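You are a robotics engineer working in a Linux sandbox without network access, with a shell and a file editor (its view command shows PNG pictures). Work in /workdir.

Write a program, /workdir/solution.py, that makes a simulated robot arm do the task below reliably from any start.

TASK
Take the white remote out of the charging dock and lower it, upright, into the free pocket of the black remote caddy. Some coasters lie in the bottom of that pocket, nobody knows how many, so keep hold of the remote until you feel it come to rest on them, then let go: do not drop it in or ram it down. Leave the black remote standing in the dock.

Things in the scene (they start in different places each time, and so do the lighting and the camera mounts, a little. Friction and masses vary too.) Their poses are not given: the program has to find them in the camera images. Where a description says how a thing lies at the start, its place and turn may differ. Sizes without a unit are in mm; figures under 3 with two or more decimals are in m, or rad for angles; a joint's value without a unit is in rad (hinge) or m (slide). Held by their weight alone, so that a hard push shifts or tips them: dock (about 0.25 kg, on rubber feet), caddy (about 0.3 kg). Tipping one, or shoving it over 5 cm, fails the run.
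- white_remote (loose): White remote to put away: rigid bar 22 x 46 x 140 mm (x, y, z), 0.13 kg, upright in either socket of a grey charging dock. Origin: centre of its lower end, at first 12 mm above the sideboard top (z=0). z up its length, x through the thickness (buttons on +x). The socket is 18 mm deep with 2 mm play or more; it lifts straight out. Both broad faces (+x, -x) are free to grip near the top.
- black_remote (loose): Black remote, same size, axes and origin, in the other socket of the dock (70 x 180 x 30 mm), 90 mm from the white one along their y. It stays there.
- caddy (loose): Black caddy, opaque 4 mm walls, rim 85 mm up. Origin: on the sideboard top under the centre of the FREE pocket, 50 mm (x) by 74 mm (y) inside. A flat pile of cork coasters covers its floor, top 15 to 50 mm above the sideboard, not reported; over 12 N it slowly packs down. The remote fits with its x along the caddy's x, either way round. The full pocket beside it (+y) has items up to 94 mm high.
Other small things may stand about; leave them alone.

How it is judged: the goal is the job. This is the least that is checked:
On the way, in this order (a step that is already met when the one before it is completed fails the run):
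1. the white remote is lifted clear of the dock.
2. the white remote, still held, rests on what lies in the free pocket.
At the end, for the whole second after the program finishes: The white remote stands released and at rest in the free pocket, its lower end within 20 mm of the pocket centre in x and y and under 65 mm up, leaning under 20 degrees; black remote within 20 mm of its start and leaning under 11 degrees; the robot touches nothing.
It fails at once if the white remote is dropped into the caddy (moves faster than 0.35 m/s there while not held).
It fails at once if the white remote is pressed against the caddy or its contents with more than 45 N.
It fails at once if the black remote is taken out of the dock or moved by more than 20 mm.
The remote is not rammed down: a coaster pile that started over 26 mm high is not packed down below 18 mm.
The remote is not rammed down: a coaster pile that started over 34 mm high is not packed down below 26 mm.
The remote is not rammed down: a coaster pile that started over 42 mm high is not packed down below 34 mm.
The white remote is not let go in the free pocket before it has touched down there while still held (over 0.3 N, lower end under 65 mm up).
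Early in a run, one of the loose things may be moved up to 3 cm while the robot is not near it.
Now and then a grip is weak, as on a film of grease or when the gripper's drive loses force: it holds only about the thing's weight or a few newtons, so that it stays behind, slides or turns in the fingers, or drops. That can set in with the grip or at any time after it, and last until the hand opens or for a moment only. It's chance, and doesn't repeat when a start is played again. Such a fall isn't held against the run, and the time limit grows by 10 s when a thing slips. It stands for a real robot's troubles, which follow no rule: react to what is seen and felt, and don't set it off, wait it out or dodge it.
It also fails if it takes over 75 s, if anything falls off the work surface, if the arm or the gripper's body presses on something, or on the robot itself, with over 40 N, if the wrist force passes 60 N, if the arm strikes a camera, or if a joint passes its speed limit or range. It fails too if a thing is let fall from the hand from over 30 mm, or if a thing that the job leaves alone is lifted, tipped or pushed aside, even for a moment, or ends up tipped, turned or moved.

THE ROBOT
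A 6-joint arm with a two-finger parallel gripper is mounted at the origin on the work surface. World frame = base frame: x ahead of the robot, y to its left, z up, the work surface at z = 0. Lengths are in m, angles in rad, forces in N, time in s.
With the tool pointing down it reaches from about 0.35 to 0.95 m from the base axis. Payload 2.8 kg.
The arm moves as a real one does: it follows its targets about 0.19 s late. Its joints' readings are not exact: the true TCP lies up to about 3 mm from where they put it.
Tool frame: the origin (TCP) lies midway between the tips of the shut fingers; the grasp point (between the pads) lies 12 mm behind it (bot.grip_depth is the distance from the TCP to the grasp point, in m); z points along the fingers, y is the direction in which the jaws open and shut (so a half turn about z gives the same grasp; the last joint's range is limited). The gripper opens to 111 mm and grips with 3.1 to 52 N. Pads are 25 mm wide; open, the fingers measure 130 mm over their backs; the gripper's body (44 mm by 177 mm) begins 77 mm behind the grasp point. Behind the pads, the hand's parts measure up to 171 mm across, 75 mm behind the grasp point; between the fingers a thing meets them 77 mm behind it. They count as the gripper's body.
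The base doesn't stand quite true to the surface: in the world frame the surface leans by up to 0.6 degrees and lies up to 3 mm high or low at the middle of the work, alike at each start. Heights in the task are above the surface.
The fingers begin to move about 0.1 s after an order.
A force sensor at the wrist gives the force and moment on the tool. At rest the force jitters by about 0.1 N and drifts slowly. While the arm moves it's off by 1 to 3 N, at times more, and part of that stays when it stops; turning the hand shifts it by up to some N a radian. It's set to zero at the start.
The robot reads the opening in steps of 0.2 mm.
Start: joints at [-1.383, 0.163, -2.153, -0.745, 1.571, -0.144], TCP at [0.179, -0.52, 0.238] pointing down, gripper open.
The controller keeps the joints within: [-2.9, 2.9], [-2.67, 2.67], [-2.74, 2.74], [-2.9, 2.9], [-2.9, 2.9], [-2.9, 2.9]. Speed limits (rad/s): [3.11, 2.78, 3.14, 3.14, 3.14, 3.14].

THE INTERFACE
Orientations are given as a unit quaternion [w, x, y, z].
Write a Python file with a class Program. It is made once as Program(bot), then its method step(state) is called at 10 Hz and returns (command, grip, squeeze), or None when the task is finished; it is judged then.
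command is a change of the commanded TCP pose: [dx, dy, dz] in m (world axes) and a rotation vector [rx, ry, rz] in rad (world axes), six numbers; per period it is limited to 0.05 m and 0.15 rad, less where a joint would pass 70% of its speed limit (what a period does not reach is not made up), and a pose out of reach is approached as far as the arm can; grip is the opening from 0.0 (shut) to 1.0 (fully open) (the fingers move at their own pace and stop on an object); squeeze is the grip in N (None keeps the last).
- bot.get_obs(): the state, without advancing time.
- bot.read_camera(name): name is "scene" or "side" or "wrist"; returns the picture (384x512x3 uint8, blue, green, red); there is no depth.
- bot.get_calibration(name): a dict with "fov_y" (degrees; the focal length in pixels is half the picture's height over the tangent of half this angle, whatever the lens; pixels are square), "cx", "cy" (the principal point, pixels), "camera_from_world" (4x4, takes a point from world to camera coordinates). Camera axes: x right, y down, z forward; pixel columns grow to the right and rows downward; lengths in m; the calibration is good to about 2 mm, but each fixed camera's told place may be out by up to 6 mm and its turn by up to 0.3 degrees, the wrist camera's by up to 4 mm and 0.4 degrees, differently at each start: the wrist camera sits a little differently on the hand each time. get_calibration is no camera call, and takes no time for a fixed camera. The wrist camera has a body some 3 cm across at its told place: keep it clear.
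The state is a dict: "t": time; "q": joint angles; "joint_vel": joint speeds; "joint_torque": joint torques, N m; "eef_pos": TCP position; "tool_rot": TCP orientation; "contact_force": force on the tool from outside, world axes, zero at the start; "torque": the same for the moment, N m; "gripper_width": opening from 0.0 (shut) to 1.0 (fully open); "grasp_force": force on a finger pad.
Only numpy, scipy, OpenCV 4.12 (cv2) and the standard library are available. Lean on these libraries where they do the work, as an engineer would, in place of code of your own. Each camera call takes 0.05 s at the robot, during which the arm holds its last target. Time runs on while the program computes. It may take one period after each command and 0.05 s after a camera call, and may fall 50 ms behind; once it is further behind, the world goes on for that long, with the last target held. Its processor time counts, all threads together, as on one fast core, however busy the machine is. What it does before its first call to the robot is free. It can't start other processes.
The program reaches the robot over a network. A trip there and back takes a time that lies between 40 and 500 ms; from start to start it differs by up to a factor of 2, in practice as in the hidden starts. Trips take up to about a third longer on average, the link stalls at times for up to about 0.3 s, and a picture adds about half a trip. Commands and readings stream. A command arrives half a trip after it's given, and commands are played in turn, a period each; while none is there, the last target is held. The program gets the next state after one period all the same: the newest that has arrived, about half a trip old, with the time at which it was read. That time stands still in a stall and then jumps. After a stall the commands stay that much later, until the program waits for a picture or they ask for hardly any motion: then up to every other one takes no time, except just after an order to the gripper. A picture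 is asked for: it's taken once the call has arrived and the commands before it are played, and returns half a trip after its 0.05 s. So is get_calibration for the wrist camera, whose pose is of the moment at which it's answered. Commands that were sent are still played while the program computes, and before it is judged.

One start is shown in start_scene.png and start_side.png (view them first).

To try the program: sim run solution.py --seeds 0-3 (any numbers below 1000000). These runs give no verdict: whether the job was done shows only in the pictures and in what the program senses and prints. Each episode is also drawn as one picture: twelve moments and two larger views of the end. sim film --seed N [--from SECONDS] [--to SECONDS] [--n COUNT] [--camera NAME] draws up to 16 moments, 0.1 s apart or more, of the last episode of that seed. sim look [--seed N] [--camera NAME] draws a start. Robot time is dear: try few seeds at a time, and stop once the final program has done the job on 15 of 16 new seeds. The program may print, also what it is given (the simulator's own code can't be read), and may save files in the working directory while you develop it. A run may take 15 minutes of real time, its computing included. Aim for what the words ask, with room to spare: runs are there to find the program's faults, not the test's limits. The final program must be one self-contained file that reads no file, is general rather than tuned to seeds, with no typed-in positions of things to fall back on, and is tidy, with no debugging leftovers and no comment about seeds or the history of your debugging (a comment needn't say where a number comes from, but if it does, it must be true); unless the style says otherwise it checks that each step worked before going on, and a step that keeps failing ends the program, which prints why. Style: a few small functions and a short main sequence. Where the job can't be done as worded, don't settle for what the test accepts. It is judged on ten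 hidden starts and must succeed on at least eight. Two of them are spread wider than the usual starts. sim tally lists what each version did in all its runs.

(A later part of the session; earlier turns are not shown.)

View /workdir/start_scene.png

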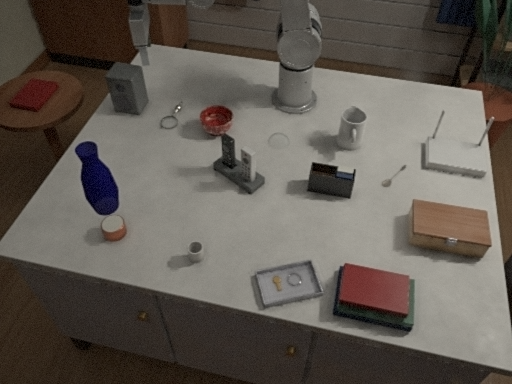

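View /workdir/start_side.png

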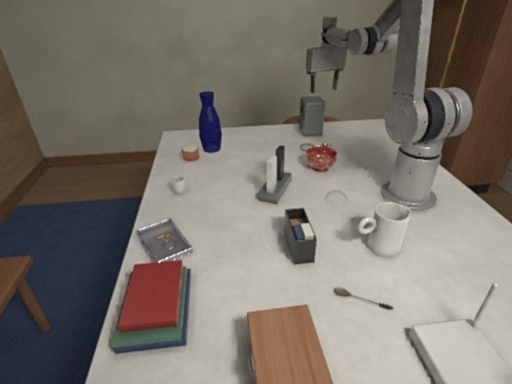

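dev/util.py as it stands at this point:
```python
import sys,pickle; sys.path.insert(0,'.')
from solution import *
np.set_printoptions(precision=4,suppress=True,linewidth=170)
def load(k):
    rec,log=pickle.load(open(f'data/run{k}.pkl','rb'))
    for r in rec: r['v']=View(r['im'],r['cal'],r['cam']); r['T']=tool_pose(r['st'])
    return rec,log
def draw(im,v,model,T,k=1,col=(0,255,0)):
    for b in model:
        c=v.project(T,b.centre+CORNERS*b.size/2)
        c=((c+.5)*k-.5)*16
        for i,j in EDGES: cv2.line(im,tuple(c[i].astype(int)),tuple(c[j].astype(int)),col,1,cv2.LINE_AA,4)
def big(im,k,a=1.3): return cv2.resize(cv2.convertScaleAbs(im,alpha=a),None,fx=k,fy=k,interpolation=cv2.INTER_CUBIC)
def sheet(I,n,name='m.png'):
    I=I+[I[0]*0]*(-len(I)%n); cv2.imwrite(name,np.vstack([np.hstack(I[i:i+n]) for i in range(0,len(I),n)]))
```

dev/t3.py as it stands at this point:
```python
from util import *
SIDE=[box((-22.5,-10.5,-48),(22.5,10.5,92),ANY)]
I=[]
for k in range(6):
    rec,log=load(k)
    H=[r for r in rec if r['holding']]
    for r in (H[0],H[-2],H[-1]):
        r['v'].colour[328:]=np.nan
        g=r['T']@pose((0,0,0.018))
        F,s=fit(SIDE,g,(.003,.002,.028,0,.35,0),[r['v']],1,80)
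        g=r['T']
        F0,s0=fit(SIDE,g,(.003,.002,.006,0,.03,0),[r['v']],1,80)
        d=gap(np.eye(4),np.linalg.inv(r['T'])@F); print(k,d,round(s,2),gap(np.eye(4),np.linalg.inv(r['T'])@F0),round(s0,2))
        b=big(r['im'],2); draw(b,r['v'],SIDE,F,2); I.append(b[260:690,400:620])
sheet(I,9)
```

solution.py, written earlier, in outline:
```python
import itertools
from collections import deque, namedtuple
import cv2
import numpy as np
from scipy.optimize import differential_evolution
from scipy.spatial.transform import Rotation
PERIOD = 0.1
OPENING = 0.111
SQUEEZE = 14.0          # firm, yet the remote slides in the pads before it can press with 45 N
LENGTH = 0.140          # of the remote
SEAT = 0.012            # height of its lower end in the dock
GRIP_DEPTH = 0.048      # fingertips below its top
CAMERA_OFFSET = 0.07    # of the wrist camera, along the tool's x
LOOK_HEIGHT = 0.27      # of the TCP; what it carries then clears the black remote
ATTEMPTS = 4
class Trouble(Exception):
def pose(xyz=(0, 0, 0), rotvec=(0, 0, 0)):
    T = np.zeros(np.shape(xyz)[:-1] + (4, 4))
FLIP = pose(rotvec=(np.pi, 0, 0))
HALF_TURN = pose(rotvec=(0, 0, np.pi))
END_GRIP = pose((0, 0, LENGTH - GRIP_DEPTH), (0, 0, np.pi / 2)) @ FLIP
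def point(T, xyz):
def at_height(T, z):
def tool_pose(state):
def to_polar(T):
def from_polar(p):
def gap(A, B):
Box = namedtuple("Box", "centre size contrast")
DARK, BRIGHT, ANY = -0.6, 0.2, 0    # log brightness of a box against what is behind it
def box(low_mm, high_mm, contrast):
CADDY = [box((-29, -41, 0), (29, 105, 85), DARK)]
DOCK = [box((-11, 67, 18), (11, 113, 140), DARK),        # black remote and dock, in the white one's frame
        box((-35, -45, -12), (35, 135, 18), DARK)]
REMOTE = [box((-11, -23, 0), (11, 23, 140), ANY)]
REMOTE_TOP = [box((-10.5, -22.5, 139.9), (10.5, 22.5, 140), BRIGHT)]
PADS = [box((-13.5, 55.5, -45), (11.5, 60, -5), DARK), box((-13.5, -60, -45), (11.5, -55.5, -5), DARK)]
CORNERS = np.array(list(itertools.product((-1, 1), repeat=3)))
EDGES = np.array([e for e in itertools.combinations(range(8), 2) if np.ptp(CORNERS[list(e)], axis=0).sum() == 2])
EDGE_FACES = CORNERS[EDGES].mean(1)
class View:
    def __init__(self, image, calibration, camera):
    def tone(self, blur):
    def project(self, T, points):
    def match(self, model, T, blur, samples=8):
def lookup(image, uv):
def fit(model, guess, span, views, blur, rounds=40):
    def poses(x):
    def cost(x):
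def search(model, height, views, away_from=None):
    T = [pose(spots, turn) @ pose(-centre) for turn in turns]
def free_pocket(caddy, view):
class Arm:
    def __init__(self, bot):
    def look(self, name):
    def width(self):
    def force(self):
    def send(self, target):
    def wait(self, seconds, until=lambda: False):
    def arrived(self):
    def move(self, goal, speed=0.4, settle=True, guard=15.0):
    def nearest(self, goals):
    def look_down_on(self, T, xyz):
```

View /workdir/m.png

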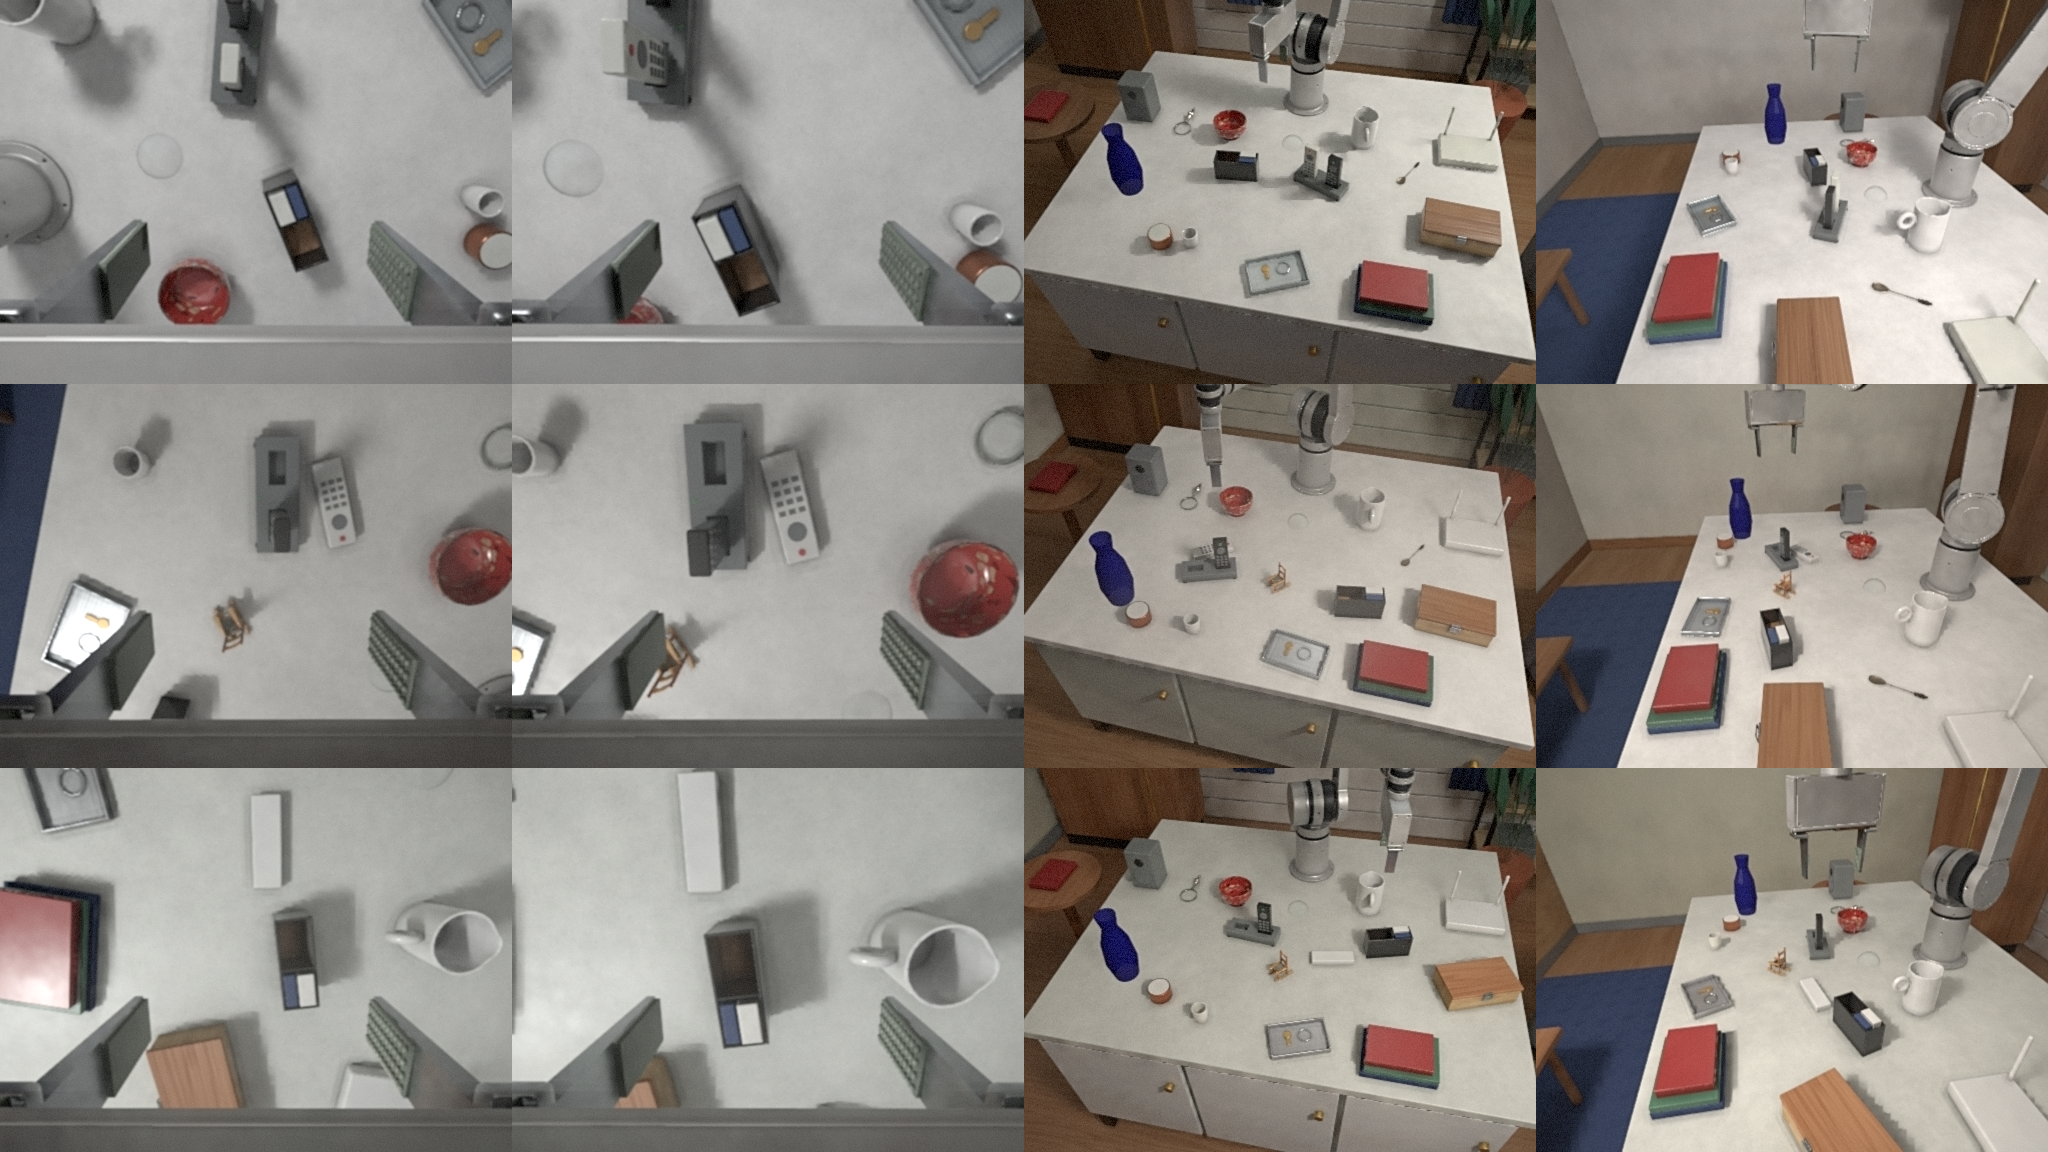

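```bash
cd /workdir; cat > dev/t5.py <<'E'
from util import *
import solution, time
def match(self, model, T, blur, samples=8):
        eye = np.linalg.inv(self.camera @ T)[:, :3, 3]
        total = length = 0
        for part in model:
            corners = self.project(T, part.centre + CORNERS * part.size / 2)
            start = corners[:, EDGES[:, 0]]
            along = corners[:, EDGES[:, 1]] - start
            size = np.linalg.norm(along, axis=2) + 1e-9
            out = 1.5 * blur * along[..., ::-1] * (1, -1) / size[..., None]
            out *= np.sign((out * (start - corners.mean(1, keepdims=True))).sum(2, keepdims=True))
            uv = start[:, :, None] + along[:, :, None] * ((np.arange(samples) + 0.5) / samples)[:, None]
            inside, outside = (lookup(self.tone(blur), uv + side * out[:, :, None]) for side in (-1, 1))
            jump = inside - outside
            faces_seen = ((eye - part.centre)[:, None] * EDGE_FACES > part.size / 2).sum(2)
            if part.contrast == ANY:
                jump, weight = abs(jump) / 0.1, size * (faces_seen > 0)
                s=np.nan_to_num(jump/(1+jump)*np.clip(2+inside/0.3,0,1))
            else:
                jump, weight = np.nan_to_num(jump) / part.contrast, size * (faces_seen == 1)
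                s=(jump / (1 + abs(jump)))
            total += (weight * s.mean(2)).sum(1)
            length += weight.sum(1)
        return total / length
View.match=match
def search(model, rest, spots, views, blur, turns):
    centre=model[0].centre
    T = [pose(spots, (0,0,turn)) @ rest @ pose(-centre) for turn in turns]
    score = np.array([sum(view.match(model, t, blur, 3) for view in views) for t in T])
    return [T[score[:, i].argmax()][i] for i in np.argsort(score.max(0))[-6:]]
LOST={6:(0.583,-0.171),7:(.6046,.2814),8:(.5698,-.0122),9:(.56,-.127),10:(.43,.076),11:(.5955,-.2897),12:(.495,0)}
I=[]
for k in range(6,13):
    rec,log=load(k)
    before=[rec[1]['v'],rec[2]['v']]; W=[rec[i]['v'] for i in (-5,-2,-1)]; Fx=[rec[-4]['v'],rec[-3]['v']]
    t=time.time()
    g=np.mgrid[-.3:.3:.008,-.3:.3:.008,0:1].reshape(3,-1).T+(*LOST[k],0.011)
    ch=abs(Fx[0].tone(1.2)-before[0].tone(1.2)); 
    d=Fx[0].tone(1.2)-before[0].tone(1.2); ch=cv2.dilate(abs(d-cv2.GaussianBlur(d,(0,0),6)),np.ones((11,11)))
    val=lookup(ch,Fx[0].project(np.eye(4),g)[None])[0]
    g=g[val>0.08]; 
    C=[]
    for rot,h in (((0,-np.pi/2,0),0),((np.pi/2,0,0),0.012)):
        c=search(REMOTE,pose(rotvec=rot),g+(0,0,h),[W[0],Fx[0]],2,np.radians(np.arange(0,180,12)))
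        C+=[fit(REMOTE,T,(.008,.008,.01,.1,.1,.1),W+Fx,1.5,10) for T in c]
    t1=time.time()-t
    Tg=rec[3]['T']; y=np.arctan2(Tg[1,0],Tg[0,0])+np.pi/2
    S=fit(REMOTE,pose((*LOST[k],0.025),(0,0,y)),(.03,.03,.028,.35,.6,.4),W+Fx,2,60)
    print(k,len(g),round(t1,2),round(time.time()-t,2),np.round([c[1] for c in C],2),round(S[1],2))
    best=max(C+[S],key=lambda c:c[1])
    F,s=fit(REMOTE,best[0],(.006,.006,.006,.08,.08,.15),W,1,40); print('   ',s,point(F,REMOTE[0].centre),F[:3,2])
    for r in (rec[-5],rec[-2],rec[-1],rec[-4]):
        b=big(r['im'],2); draw(b,r['v'],REMOTE,F,2)
        u,v=(r['v'].project(F,REMOTE[0].centre[None])[0]*2).astype(int)
        I.append(cv2.getRectSubPix(b,(280,280),(int(u),int(v))))
sheet([I[4*j+i] for i in range(4) for j in range(7)],7)
E
python3 dev/t5.py
```

View /workdir/m.png

```text
6 422 1.34 1.88 [0.38 0.37 0.39 0.38 0.4  0.4  0.33 0.41 0.38 0.4  0.42 0.35] 0.63
    0.5902557571350464 [ 0.6043 -0.1693  0.0779] [0.3116 0.0526 0.9488]
7 709 1.46 1.91 [0.38 0.38 0.38 0.38 0.37 0.38 0.41 0.44 0.43 0.44 0.41 0.46] 0.6
    0.6185978065444172 [0.6065 0.2803 0.077 ] [-0.0339  0.0221  0.9992]
8 1450 1.24 1.43 [0.41 0.49 0.51 0.47 0.42 0.42 0.43 0.4  0.45 0.48 0.45 0.48] 0.17
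    0.4631519475436914 [0.6749 0.1909 0.0089] [-0.5427 -0.8388  0.0424]
9 1469 1.28 1.65 [0.42 0.41 0.4  0.38 0.57 0.43 0.39 0.44 0.45 0.43 0.5  0.49] 0.44
    0.6940122328743502 [ 0.648  -0.1573 -0.0009] [-0.7707 -0.637   0.0179]
10 1338 1.18 1.55 [0.33 0.38 0.31 0.33 0.35 0.32 0.37 0.39 0.37 0.36 0.37 0.36] 0.54
    0.5135178052252993 [0.4183 0.0834 0.0807] [ 0.1671 -0.0871  0.9821]
11 575 0.94 1.31 [0.5  0.47 0.51 0.45 0.42 0.44 0.4  0.37 0.4  0.44 0.43 0.42] 0.4
    0.5772681924021429 [ 0.482  -0.2681  0.0043] [ 0.5501 -0.8347 -0.0242]
12 1188 1.13 1.46 [0.38 0.35 0.36 0.33 0.35 0.35 0.37 0.4  0.38 0.4  0.37 0.4 ] 0.21
    0.3546494291927491 [0.395  0.2375 0.0032] [ 0.9145  0.3918 -0.101 ]
```

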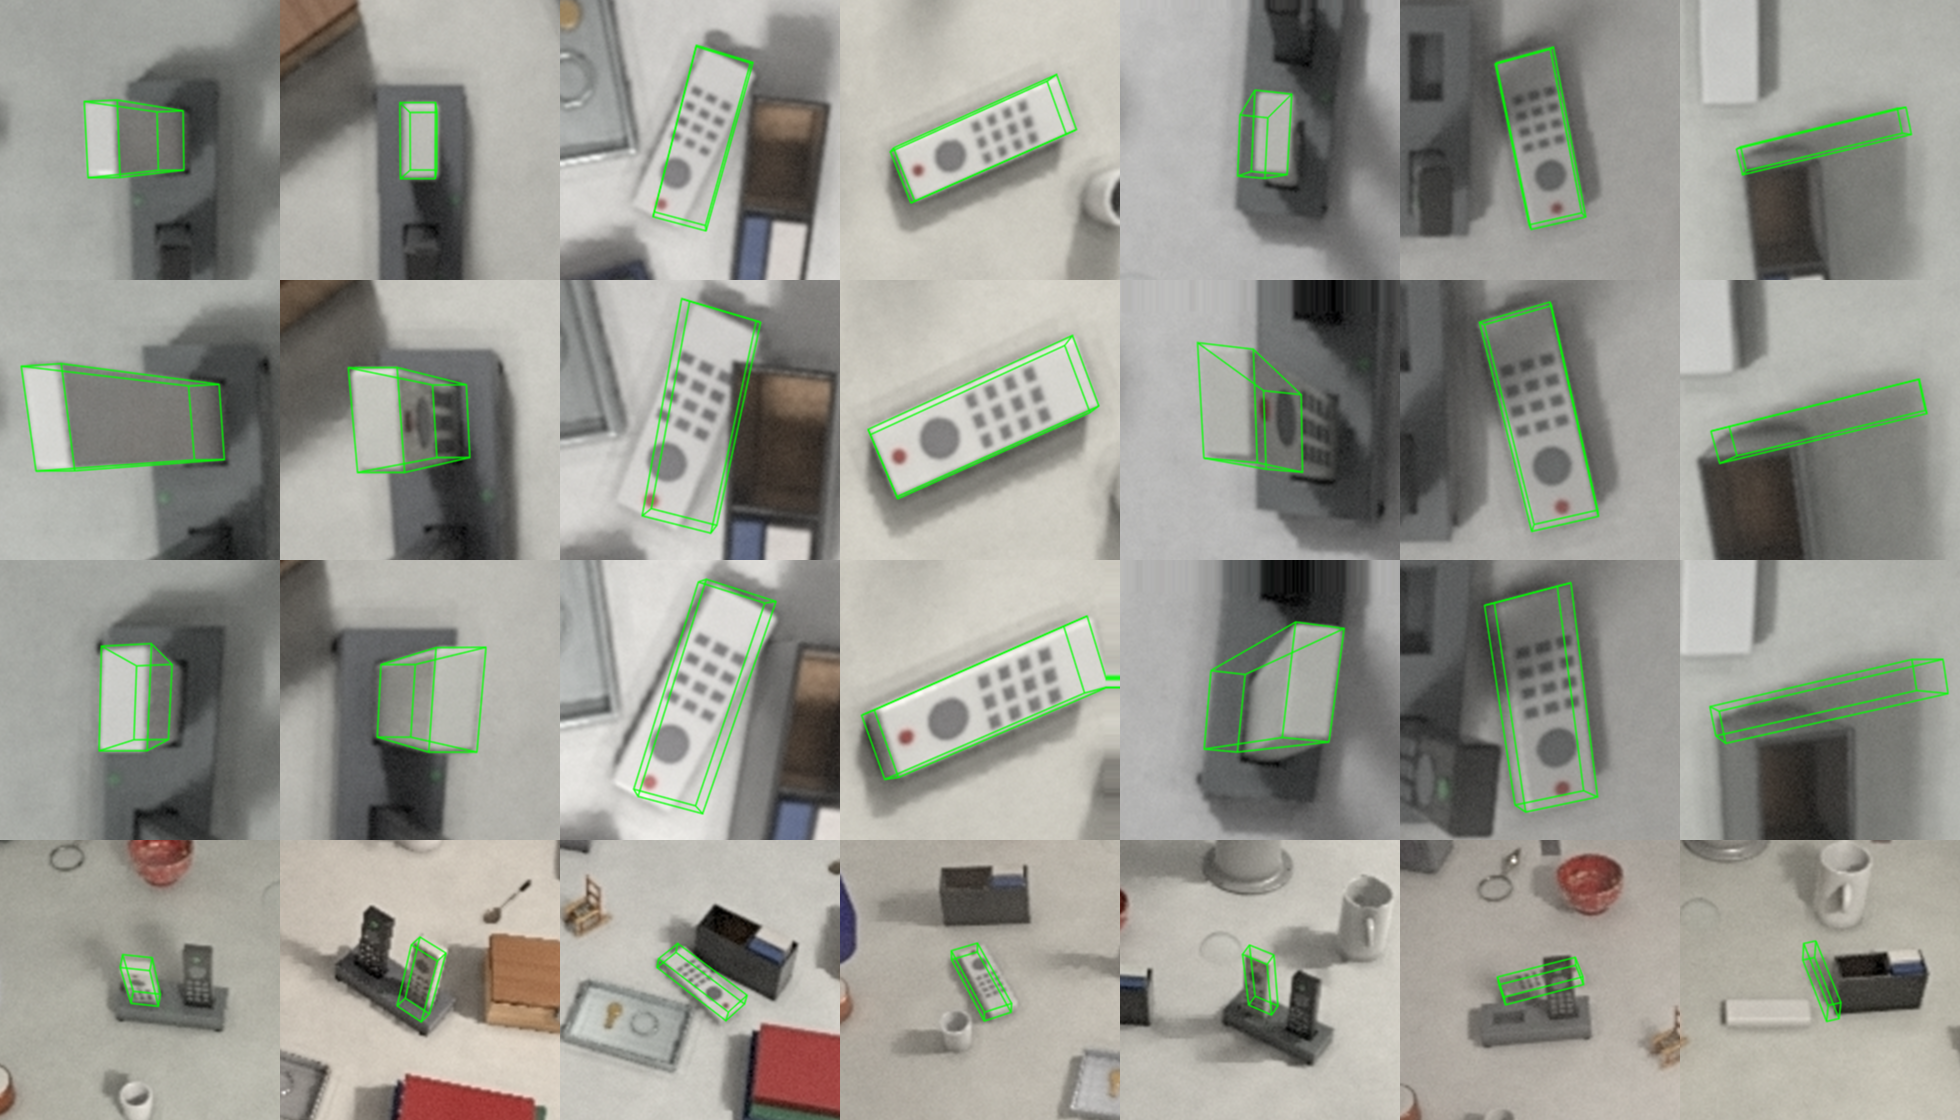

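```bash
cd /workdir; cat > dev/t5.py <<'E'
from util import *
import solution, time
def match(self, model, T, blur, samples=8):
        eye = np.linalg.inv(self.camera @ T)[:, :3, 3]
        total = length = 0
        for part in model:
            corners = self.project(T, part.centre + CORNERS * part.size / 2)
            start = corners[:, EDGES[:, 0]]
            along = corners[:, EDGES[:, 1]] - start
            size = np.linalg.norm(along, axis=2) + 1e-9
            out = 1.5 * blur * along[..., ::-1] * (1, -1) / size[..., None]
            out *= np.sign((out * (start - corners.mean(1, keepdims=True))).sum(2, keepdims=True))
            uv = start[:, :, None] + along[:, :, None] * ((np.arange(samples) + 0.5) / samples)[:, None]
            inside, outside = (lookup(self.tone(blur), uv + side * out[:, :, None]) for side in (-1, 1))
            jump = np.nan_to_num(inside - outside)/(part.contrast or 0.15)
            faces_seen = ((eye - part.centre)[:, None] * EDGE_FACES > part.size / 2).sum(2)
            s=(jump / (1 + abs(jump))).mean(2)
            if part.contrast == ANY:
                s, weight = abs(s), size * (faces_seen > 0)
            else:
                weight = size * (faces_seen == 1)
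            total += (weight * s).sum(1)
            length += weight.sum(1)
        return total / length
View.match=match
def search(model, rest, spots, views, old, blur, turns):
    centre=model[0].centre
    T = [pose(spots, (0,0,turn)) @ rest @ pose(-centre) for turn in turns]
    score = np.array([sum(view.match(model, t, blur, 4) for view in views)-sum(np.maximum(view.match(model, t, blur, 4),0) for view in old) for t in T])
    res=[]; s=score.max(0)
    for j in range(3):
        i=s.argmax(); res.append((T[score[:, i].argmax()][i],s[i]/len(views))); s[np.linalg.norm(spots-spots[i],axis=1)<0.05]=-9
    return res
LOST={6:(0.583,-0.171),7:(.6046,.2814),8:(.5698,-.0122),9:(.56,-.127),10:(.43,.076),11:(.5955,-.2897),12:(.495,0)}
FACE=[box((10.9,-22.5,0.5),(11,22.5,139.5),0.08)]
SIDE=[box((-10.5,22.9,0.5),(10.5,23,139.5),0.08)]
STAND=REMOTE_TOP+[box((-10.5,-22.5,40),(10.5,22.5,140),ANY)]
I=[]
if __name__=='__main__':
  for k in range(6,13):
    rec,log=load(k)
    before=[rec[1]['v'],rec[2]['v']]; W=[rec[i]['v'] for i in (-5,-2,-1)]; Fx=[rec[-4]['v'],rec[-3]['v']]
    t=time.time()
    g=np.mgrid[-.3:.3:.007,-.3:.3:.007,0:1].reshape(3,-1).T+(*LOST[k],0.022)
    d=Fx[0].tone(1)-before[0].tone(1); ch=cv2.dilate(abs(d-cv2.GaussianBlur(d,(0,0),6)),np.ones((11,11)))
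    g=g[lookup(ch,Fx[0].project(np.eye(4),g)[None])[0]>0.08]
    turns=np.radians(np.arange(0,180,10))
    print(k,len(g))
    for name,views,old in (('scene',Fx[:1],before[:1]),('both',Fx,before),('all',Fx+W[:1],before)):
      for m,rot,h in ((FACE,(0,-np.pi/2,0),0),(SIDE,(np.pi/2,0,0),0.024)):
        c=search(m,pose(rotvec=rot),g+(0,0,h),views,old,1.5,turns)
        print('   ',name,h,[(point(T,m[0].centre)[:2].round(2).tolist(),round(float(s),2)) for T,s in c])
        if name=='both' and h==0: best=c[0][0]
    L=fit(FACE,best,(.008,.012,.012,.2,0,0),W,1.5,40)
    Tg=rec[3]['T']; y=np.arctan2(Tg[1,0],Tg[0,0])+np.pi/2
    S=fit(STAND,pose((*LOST[k],0.025),(0,0,y)),(.03,.03,.028,.35,.6,.4),W,2,80)
    print('    lying',round(L[1],2),point(L[0],FACE[0].centre),'standing',round(S[1],2),S[0][:3,3],S[0][:3,2])
    F=S[0] if k in (6,7,10) else L[0]
    for r in (rec[-5],rec[-2],rec[-1],rec[-4]):
        b=big(r['im'],2); draw(b,r['v'],REMOTE,F,2)
        u,v=(r['v'].project(F,REMOTE[0].centre[None])[0]*2).astype(int)
        I.append(cv2.getRectSubPix(b,(280,280),(int(u),int(v))))
  sheet([I[4*j+i] for i in range(4) for j in range(7)],7)
E
python3 dev/t5.py
cat > dev/t3.py <<'E'
from t5 import *
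SIDE=[box((22.9,-10.5,-48),(23,10.5,92),ANY)]
for k in range(6):
    rec,log=load(k)
    H=[r for r in rec if r['holding']]
    for r in (H[-1],):
      for pit in (.1,.15,.25):
        g=r['T']@pose((0,0,0.016))
        F,s=fit(SIDE,g,(.0015,.002,.024,0,pit,0),[r['v']],1,80)
        d=gap(np.eye(4),np.linalg.inv(r['T'])@F); print(k,pit,d,round(s,2))
E
python3 dev/t3.py
```

View /workdir/m.png

```text
6 591
    scene 0 [([0.53, -0.22], 0.46), ([0.49, -0.25], 0.39), ([0.57, -0.18], 0.38)]
    scene 0.024 [([0.58, -0.16], 0.45), ([0.53, -0.21], 0.42), ([0.5, -0.16], 0.42)]
    both 0 [([0.56, -0.23], 0.24), ([0.5, -0.18], 0.23), ([0.49, -0.23], 0.18)]
    both 0.024 [([0.59, -0.16], 0.27), ([0.61, -0.21], 0.24), ([0.5, -0.16], 0.22)]
    all 0 [([0.53, -0.21], 0.19), ([0.51, -0.15], 0.18), ([0.48, -0.23], 0.16)]
    all 0.024 [([0.59, -0.16], 0.22), ([0.61, -0.21], 0.19), ([0.55, -0.2], 0.14)]
    lying 0.2 [ 0.543  -0.2412  0.0292] standing 0.53 [ 0.5736 -0.1765  0.0153] [0.3765 0.0827 0.9227]
7 1211
    scene 0 [([0.49, 0.25], 0.15), ([0.55, 0.28], 0.14), ([0.57, 0.23], 0.12)]
    scene 0.024 [([0.61, 0.23], 0.25), ([0.56, 0.28], 0.23), ([0.65, 0.3], 0.22)]
    both 0 [([0.8, 0.06], 0.09), ([0.49, 0.25], 0.09), ([0.55, 0.28], 0.08)]
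    both 0.024 [([0.61, 0.23], 0.13), ([0.65, 0.28], 0.12), ([0.56, 0.28], 0.09)]
    all 0 [([0.54, 0.27], 0.16), ([0.81, 0.07], 0.13), ([0.51, 0.21], 0.12)]
    all 0.024 [([0.56, 0.3], 0.15), ([0.63, 0.32], 0.13), ([0.84, 0.29], 0.13)]
    lying 0.14 [0.8096 0.057  0.0142] standing 0.58 [0.6011 0.2829 0.0012] [0.0247 0.0029 0.9997]
8 2097
    scene 0 [([0.68, 0.19], 0.45), ([0.58, 0.28], 0.45), ([0.63, 0.18], 0.38)]
    scene 0.024 [([0.61, 0.28], 0.51), ([0.71, 0.18], 0.5), ([0.64, 0.21], 0.46)]
    both 0 [([0.66, 0.22], 0.33), ([0.66, 0.16], 0.26), ([0.59, 0.18], 0.26)]
    both 0.024 [([0.64, 0.22], 0.32), ([0.61, 0.28], 0.32), ([0.7, 0.2], 0.3)]
    all 0 [([0.69, 0.24], 0.27), ([0.68, 0.18], 0.21), ([0.54, 0.28], 0.18)]
    all 0.024 [([0.68, 0.25], 0.27), ([0.65, 0.18], 0.24), ([0.57, 0.28], 0.22)]
    lying 0.17 [0.6639 0.2092 0.03  ] standing 0.04 [ 0.6003  0.0173 -0.0013] [0.5971 0.2242 0.7702]
9 2043
    scene 0 [([0.66, -0.14], 0.5), ([0.39, -0.19], 0.45), ([0.41, -0.24], 0.35)]
    scene 0.024 [([0.61, 0.17], 0.59), ([0.68, -0.15], 0.49), ([0.6, 0.11], 0.39)]
    both 0 [([0.63, -0.12], 0.29), ([0.38, -0.18], 0.28), ([0.41, -0.24], 0.26)]
    both 0.024 [([0.61, 0.17], 0.4), ([0.6, 0.11], 0.25), ([0.68, -0.15], 0.25)]
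    all 0 [([0.63, -0.12], 0.26), ([0.38, -0.19], 0.23), ([0.41, -0.23], 0.21)]
    all 0.024 [([0.61, 0.17], 0.27), ([0.64, -0.18], 0.25), ([0.69, -0.14], 0.24)]
    lying 0.26 [ 0.6245 -0.1297  0.014 ] standing 0.48 [ 0.5263 -0.1376  0.008 ] [-0.4275 -0.2984  0.8534]
10 1818
    scene 0 [([0.42, -0.18], 0.43), ([0.35, -0.15], 0.42), ([0.37, -0.22], 0.42)]
    scene 0.024 [([0.42, -0.16], 0.42), ([0.44, -0.08], 0.32), ([0.38, -0.13], 0.32)]
    both 0 [([0.38, -0.21], 0.29), ([0.35, -0.16], 0.25), ([0.42, -0.09], 0.25)]
    both 0.024 [([0.43, -0.22], 0.27), ([0.44, -0.05], 0.2), ([0.38, -0.15], 0.19)]
    all 0 [([0.37, -0.22], 0.24), ([0.35, -0.16], 0.22), ([0.41, -0.12], 0.22)]
    all 0.024 [([0.4, -0.22], 0.19), ([0.43, 0.1], 0.18), ([0.45, -0.19], 0.17)]
    lying 0.2 [ 0.3651 -0.2179  0.0159] standing 0.53 [0.4275 0.0777 0.0078] [ 0.0196 -0.0011  0.9998]
11 824
    scene 0 [([0.56, -0.39], 0.3), ([0.62, -0.37], 0.21), ([0.52, -0.34], 0.21)]
    scene 0.024 [([0.59, -0.3], 0.38), ([0.63, -0.24], 0.31), ([0.58, -0.37], 0.27)]
    both 0 [([0.59, -0.37], 0.24), ([0.52, -0.34], 0.18), ([0.55, -0.4], 0.18)]
    both 0.024 [([0.51, -0.2], 0.22), ([0.58, -0.33], 0.2), ([0.6, -0.39], 0.18)]
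    all 0 [([0.59, -0.37], 0.21), ([0.52, -0.24], 0.19), ([0.49, -0.2], 0.17)]
    all 0.024 [([0.51, -0.2], 0.21), ([0.58, -0.31], 0.2), ([0.48, -0.27], 0.18)]
    lying 0.09 [ 0.5829 -0.3766  0.0217] standing 0.28 [ 0.5964 -0.2783  0.0219] [-0.0239 -0.1235  0.9921]
12 1632
    scene 0 [([0.5, 0.16], 0.62), ([0.35, -0.2], 0.38), ([0.37, -0.25], 0.36)]
    scene 0.024 [([0.38, -0.15], 0.44), ([0.54, 0.16], 0.41), ([0.43, 0.3], 0.41)]
    both 0 [([0.5, 0.16], 0.59), ([0.36, -0.24], 0.41), ([0.33, -0.29], 0.28)]
    both 0.024 [([0.52, 0.16], 0.28), ([0.38, 0.28], 0.27), ([0.46, 0.23], 0.26)]
    all 0 [([0.5, 0.16], 0.43), ([0.36, -0.24], 0.27), ([0.47, 0.21], 0.2)]
    all 0.024 [([0.48, 0.23], 0.21), ([0.5, 0.18], 0.19), ([0.37, 0.3], 0.18)]
    lying 0.73 [0.4897 0.149  0.0175] standing 0.07 [ 0.4953  0.0277 -0.0028] [-0.4268  0.4666  0.7747]
0 0.1 [-0.0001 -0.0019  0.0006 -0.      0.0009  0.    ] 0.66
0 0.15 [-0.0001 -0.0018  0.0002  0.     -0.0001 -0.    ] 0.66
0 0.25 [ 0.     -0.0018  0.0007  0.      0.0034 -0.    ] 0.66
1 0.1 [-0.0008 -0.0008  0.0057 -0.      0.0113 -0.    ] 0.6
1 0.15 [-0.0009 -0.0008  0.0062  0.      0.0133  0.    ] 0.6
1 0.25 [-0.0009 -0.0008  0.0067 -0.      0.0153 -0.    ] 0.6
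2 0.1 [-0.0006 -0.0005 -0.0027  0.      0.0016  0.    ] 0.64
2 0.15 [-0.0005 -0.0006 -0.0031  0.      0.0011 -0.    ] 0.64
2 0.25 [-0.0007 -0.0005 -0.0025  0.      0.0021  0.    ] 0.64
3 0.1 [ 0.0001 -0.0009 -0.0024  0.      0.0062  0.    ] 0.6
3 0.15 [-0.0001 -0.0009 -0.0019  0.      0.0057 -0.    ] 0.6
3 0.25 [-0.     -0.0008 -0.0025  0.      0.0037 -0.    ] 0.6
4 0.1 [-0.0005 -0.0004  0.0004  0.     -0.0144 -0.    ] 0.64
4 0.15 [-0.0005 -0.0003  0.0004 -0.     -0.0138 -0.    ] 0.64
4 0.25 [-0.0005 -0.0003  0.0005 -0.     -0.0132  0.    ] 0.64
5 0.1 [-0.0007 -0.0003 -0.0021  0.      0.004  -0.    ] 0.62
5 0.15 [-0.0006 -0.0003 -0.0022  0.      0.0038 -0.    ] 0.62
5 0.25 [-0.0007 -0.0003 -0.0021  0.      0.0036 -0.    ] 0.62
```

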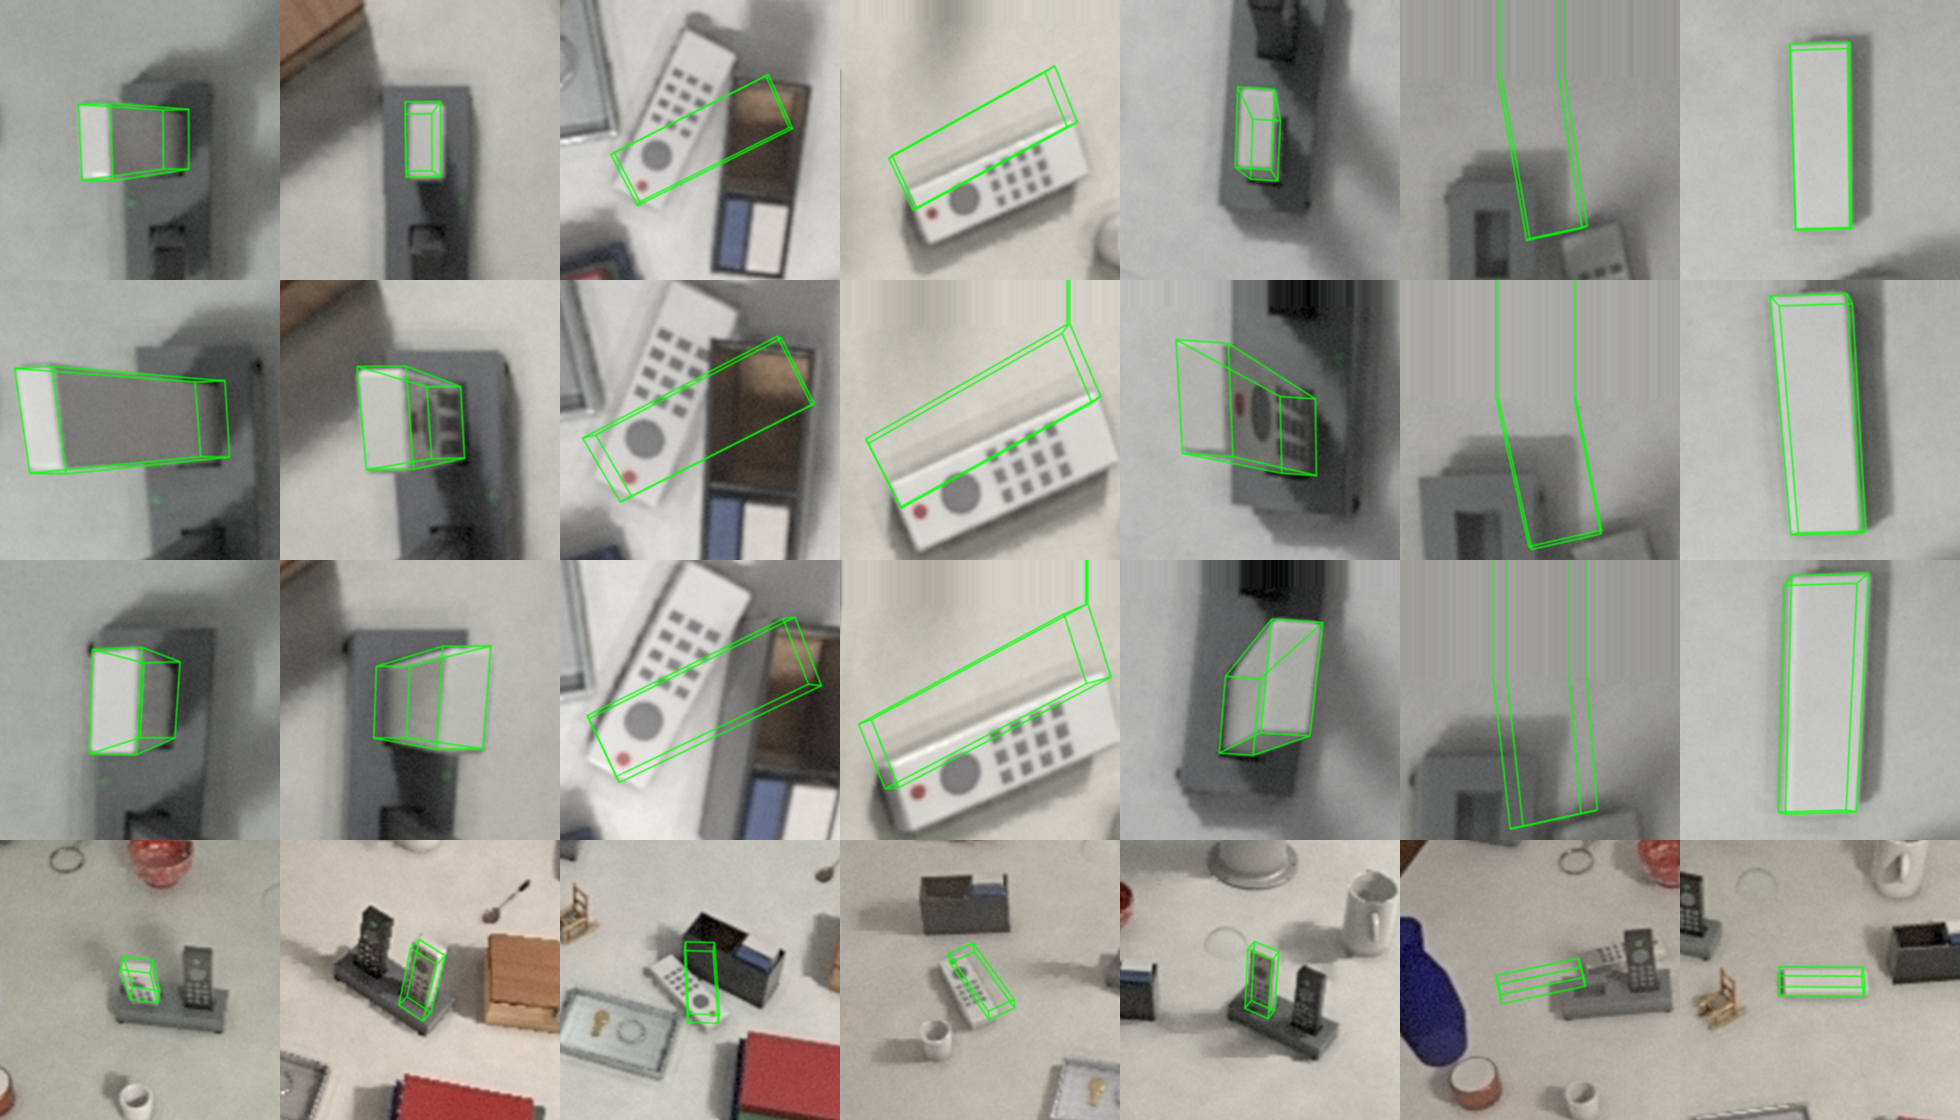

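```bash
cd /workdir; cat > dev/t6.py <<'E'
from t5 import *
def search(model, rest, spots, views, blur, turns,keep=6):
    centre=model[0].centre
    T = [pose(spots, (0,0,turn)) @ rest @ pose(-centre) for turn in turns]
    score = np.array([sum(view.match(model, t, blur, 4) for view in views) for t in T])
    res=[]; s=score.max(0)
    for j in range(keep):
        i=s.argmax(); res.append(T[score[:, i].argmax()][i]); s[np.linalg.norm(spots-spots[i],axis=1)<0.02]=-9
    return res
I=[]
for k in range(6,13):
    rec,log=load(k)
    before=[rec[1]['v'],rec[2]['v']]; W=[rec[i]['v'] for i in (-5,-2,-1)]; Fx=[rec[-4]['v'],rec[-3]['v']]
    t=time.time()
    g=np.mgrid[-.35:.35:.006,-.35:.35:.006,0:1].reshape(3,-1).T+(*LOST[k],0.022)
    d=Fx[0].tone(1)-before[0].tone(1); ch=cv2.dilate(abs(d-cv2.GaussianBlur(d,(0,0),6)),np.ones((11,11)))
    g=g[lookup(ch,Fx[0].project(np.eye(4),g)[None])[0]>0.07]
    g=g[lookup(cv2.dilate(W[0].tone(1),np.ones((9,9))),W[0].project(np.eye(4),g)[None])[0]>-0.2]
    turns=np.radians(np.arange(0,180,7.5))
    print(k,len(g)); A=[]
    for m,rot,h,sp in ((FACE,(0,-np.pi/2,0),0,(.008,.008,.008,.1,0,0)),(SIDE,(np.pi/2,0,0),0.024,(.008,.008,.008,0,.1,0))):
        c=search(m,pose(rotvec=rot),g+(0,0,h),W[:1],1.5,turns)
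        c=[fit(m,T@pose(m[0].centre)@pose(-m[0].centre),sp,W[:1],1,15) for T in c]
        print('   ',h,[(point(T,m[0].centre)[:2].round(2).tolist(),round(float(s),2),round(float(np.mean([v.match(m,T[None],1.5) for v in W[1:]])),2)) for T,s in c])
        A+=[(T,s,m,sp) for T,s in c]
    T,s,m,sp=max(A,key=lambda a:a[1])
    F,s=fit(m,T,sp,W,1,40); print('     ',round(time.time()-t,2),s,point(F,m[0].centre))
    for r in (rec[-5],rec[-2],rec[-1],rec[-4]):
        b=big(r['im'],2); draw(b,r['v'],REMOTE,F,2)
        u,v=(r['v'].project(F,REMOTE[0].centre[None])[0]*2).astype(int)
        I.append(cv2.getRectSubPix(b,(280,280),(int(u),int(v))))
sheet([I[4*j+i] for i in range(4) for j in range(7)],7)
E
python3 dev/t6.py
```

View /workdir/m.png

```text
6 717
    0 [([0.48, -0.23], 0.28, 0.27), ([0.24, -0.27], 0.2, 0.08), ([0.47, -0.23], 0.28, 0.28), ([0.51, -0.19], 0.28, 0.27), ([0.49, -0.21], 0.26, 0.28), ([0.52, -0.17], 0.26, 0.22)]
    0.024 [([0.27, -0.24], 0.23, 0.08), ([0.52, -0.18], 0.28, 0.23), ([0.48, -0.23], 0.26, 0.24), ([0.49, -0.21], 0.28, 0.23), ([0.59, -0.16], 0.26, 0.05), ([0.24, -0.28], 0.21, 0.07)]
      0.66 0.24044276593390115 [ 0.5252 -0.1808  0.0457]
7 1358
    0 [([0.55, 0.29], 0.36, 0.16), ([0.53, 0.26], 0.42, 0.23), ([0.27, 0.18], 0.41, 0.03), ([0.81, 0.08], 0.44, 0.2), ([0.77, 0.08], 0.46, 0.26), ([0.83, 0.3], 0.48, 0.17)]
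    0.024 [([0.61, 0.32], 0.43, 0.01), ([0.56, 0.3], 0.36, 0.08), ([0.82, 0.28], 0.45, 0.09), ([0.28, 0.21], 0.32, -0.23), ([0.26, 0.17], 0.35, -0.07), ([0.54, 0.26], 0.39, 0.0)]
      0.98 0.3515724921304342 [0.8259 0.2959 0.0203]
8 1885
    0 [([0.68, 0.19], 0.67, 0.64), ([0.67, 0.21], 0.49, 0.21), ([0.87, 0.31], 0.42, 0.29), ([0.69, 0.26], 0.45, 0.13), ([0.64, 0.3], 0.3, 0.1), ([0.7, 0.27], 0.39, 0.25)]
    0.024 [([0.66, 0.21], 0.5, 0.06), ([0.91, 0.26], 0.49, 0.12), ([0.68, 0.22], 0.35, -0.02), ([0.66, 0.26], 0.29, 0.11), ([0.6, 0.2], 0.31, 0.22), ([0.69, 0.19], 0.33, 0.04)]
      0.88 0.6662728260889746 [0.6816 0.1886 0.0165]
9 2154
    0 [([0.65, -0.16], 0.74, 0.72), ([0.61, -0.18], 0.5, 0.33), ([0.55, -0.2], 0.4, 0.12), ([0.47, -0.12], 0.37, -0.04), ([0.66, -0.15], 0.53, 0.48), ([0.23, -0.42], 0.35, 0.16)]
    0.024 [([0.48, -0.18], 0.47, 0.14), ([0.47, -0.17], 0.43, 0.08), ([0.64, -0.15], 0.52, 0.14), ([0.61, -0.17], 0.4, 0.07), ([0.62, -0.19], 0.42, -0.04), ([0.64, -0.18], 0.43, 0.11)]
      0.82 0.7360108087249188 [ 0.6471 -0.1566  0.0111]
10 2503
    0 [([0.45, -0.2], 0.61, -0.16), ([0.09, -0.11], 0.33, 0.06), ([0.49, -0.14], 0.24, -0.03), ([0.44, -0.12], 0.44, -0.11), ([0.43, 0.13], 0.26, 0.1), ([0.5, -0.24], 0.33, 0.06)]
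    0.024 [([0.44, -0.18], 0.5, 0.06), ([0.43, 0.1], 0.43, 0.01), ([0.12, -0.11], 0.3, 0.04), ([0.44, -0.11], 0.43, -0.06), ([0.42, 0.07], 0.4, -0.03), ([0.44, 0.12], 0.41, 0.0)]
      1.03 0.20044257654921505 [ 0.4532 -0.1958  0.0213]
11 774
    0 [([0.49, -0.27], 0.7, 0.63), ([0.47, -0.24], 0.49, 0.32), ([0.5, -0.28], 0.49, 0.27), ([0.5, -0.23], 0.28, 0.19), ([0.49, -0.21], 0.34, 0.33), ([0.54, -0.33], 0.34, 0.23)]
    0.024 [([0.48, -0.28], 0.46, 0.05), ([0.53, -0.26], 0.35, 0.12), ([0.5, -0.26], 0.48, -0.13), ([0.5, -0.24], 0.29, 0.09), ([0.54, -0.32], 0.25, 0.11), ([0.48, -0.24], 0.19, -0.03)]
      0.56 0.6728654429962909 [ 0.4841 -0.2675  0.0172]
12 1264
    0 [([0.49, 0.15], 0.72, 0.73), ([0.48, 0.19], 0.45, 0.39), ([0.5, 0.11], 0.41, 0.33), ([0.49, 0.13], 0.47, 0.42), ([0.48, 0.23], 0.31, 0.22), ([0.77, 0.16], 0.27, 0.13)]
    0.024 [([0.82, 0.29], 0.42, 0.22), ([0.47, 0.19], 0.27, 0.19), ([0.74, 0.14], 0.23, -0.0), ([0.8, 0.3], 0.1, 0.05), ([0.41, 0.21], 0.28, 0.25), ([0.42, 0.24], 0.2, 0.11)]
      0.68 0.7169515245971944 [0.4896 0.1489 0.0182]
```

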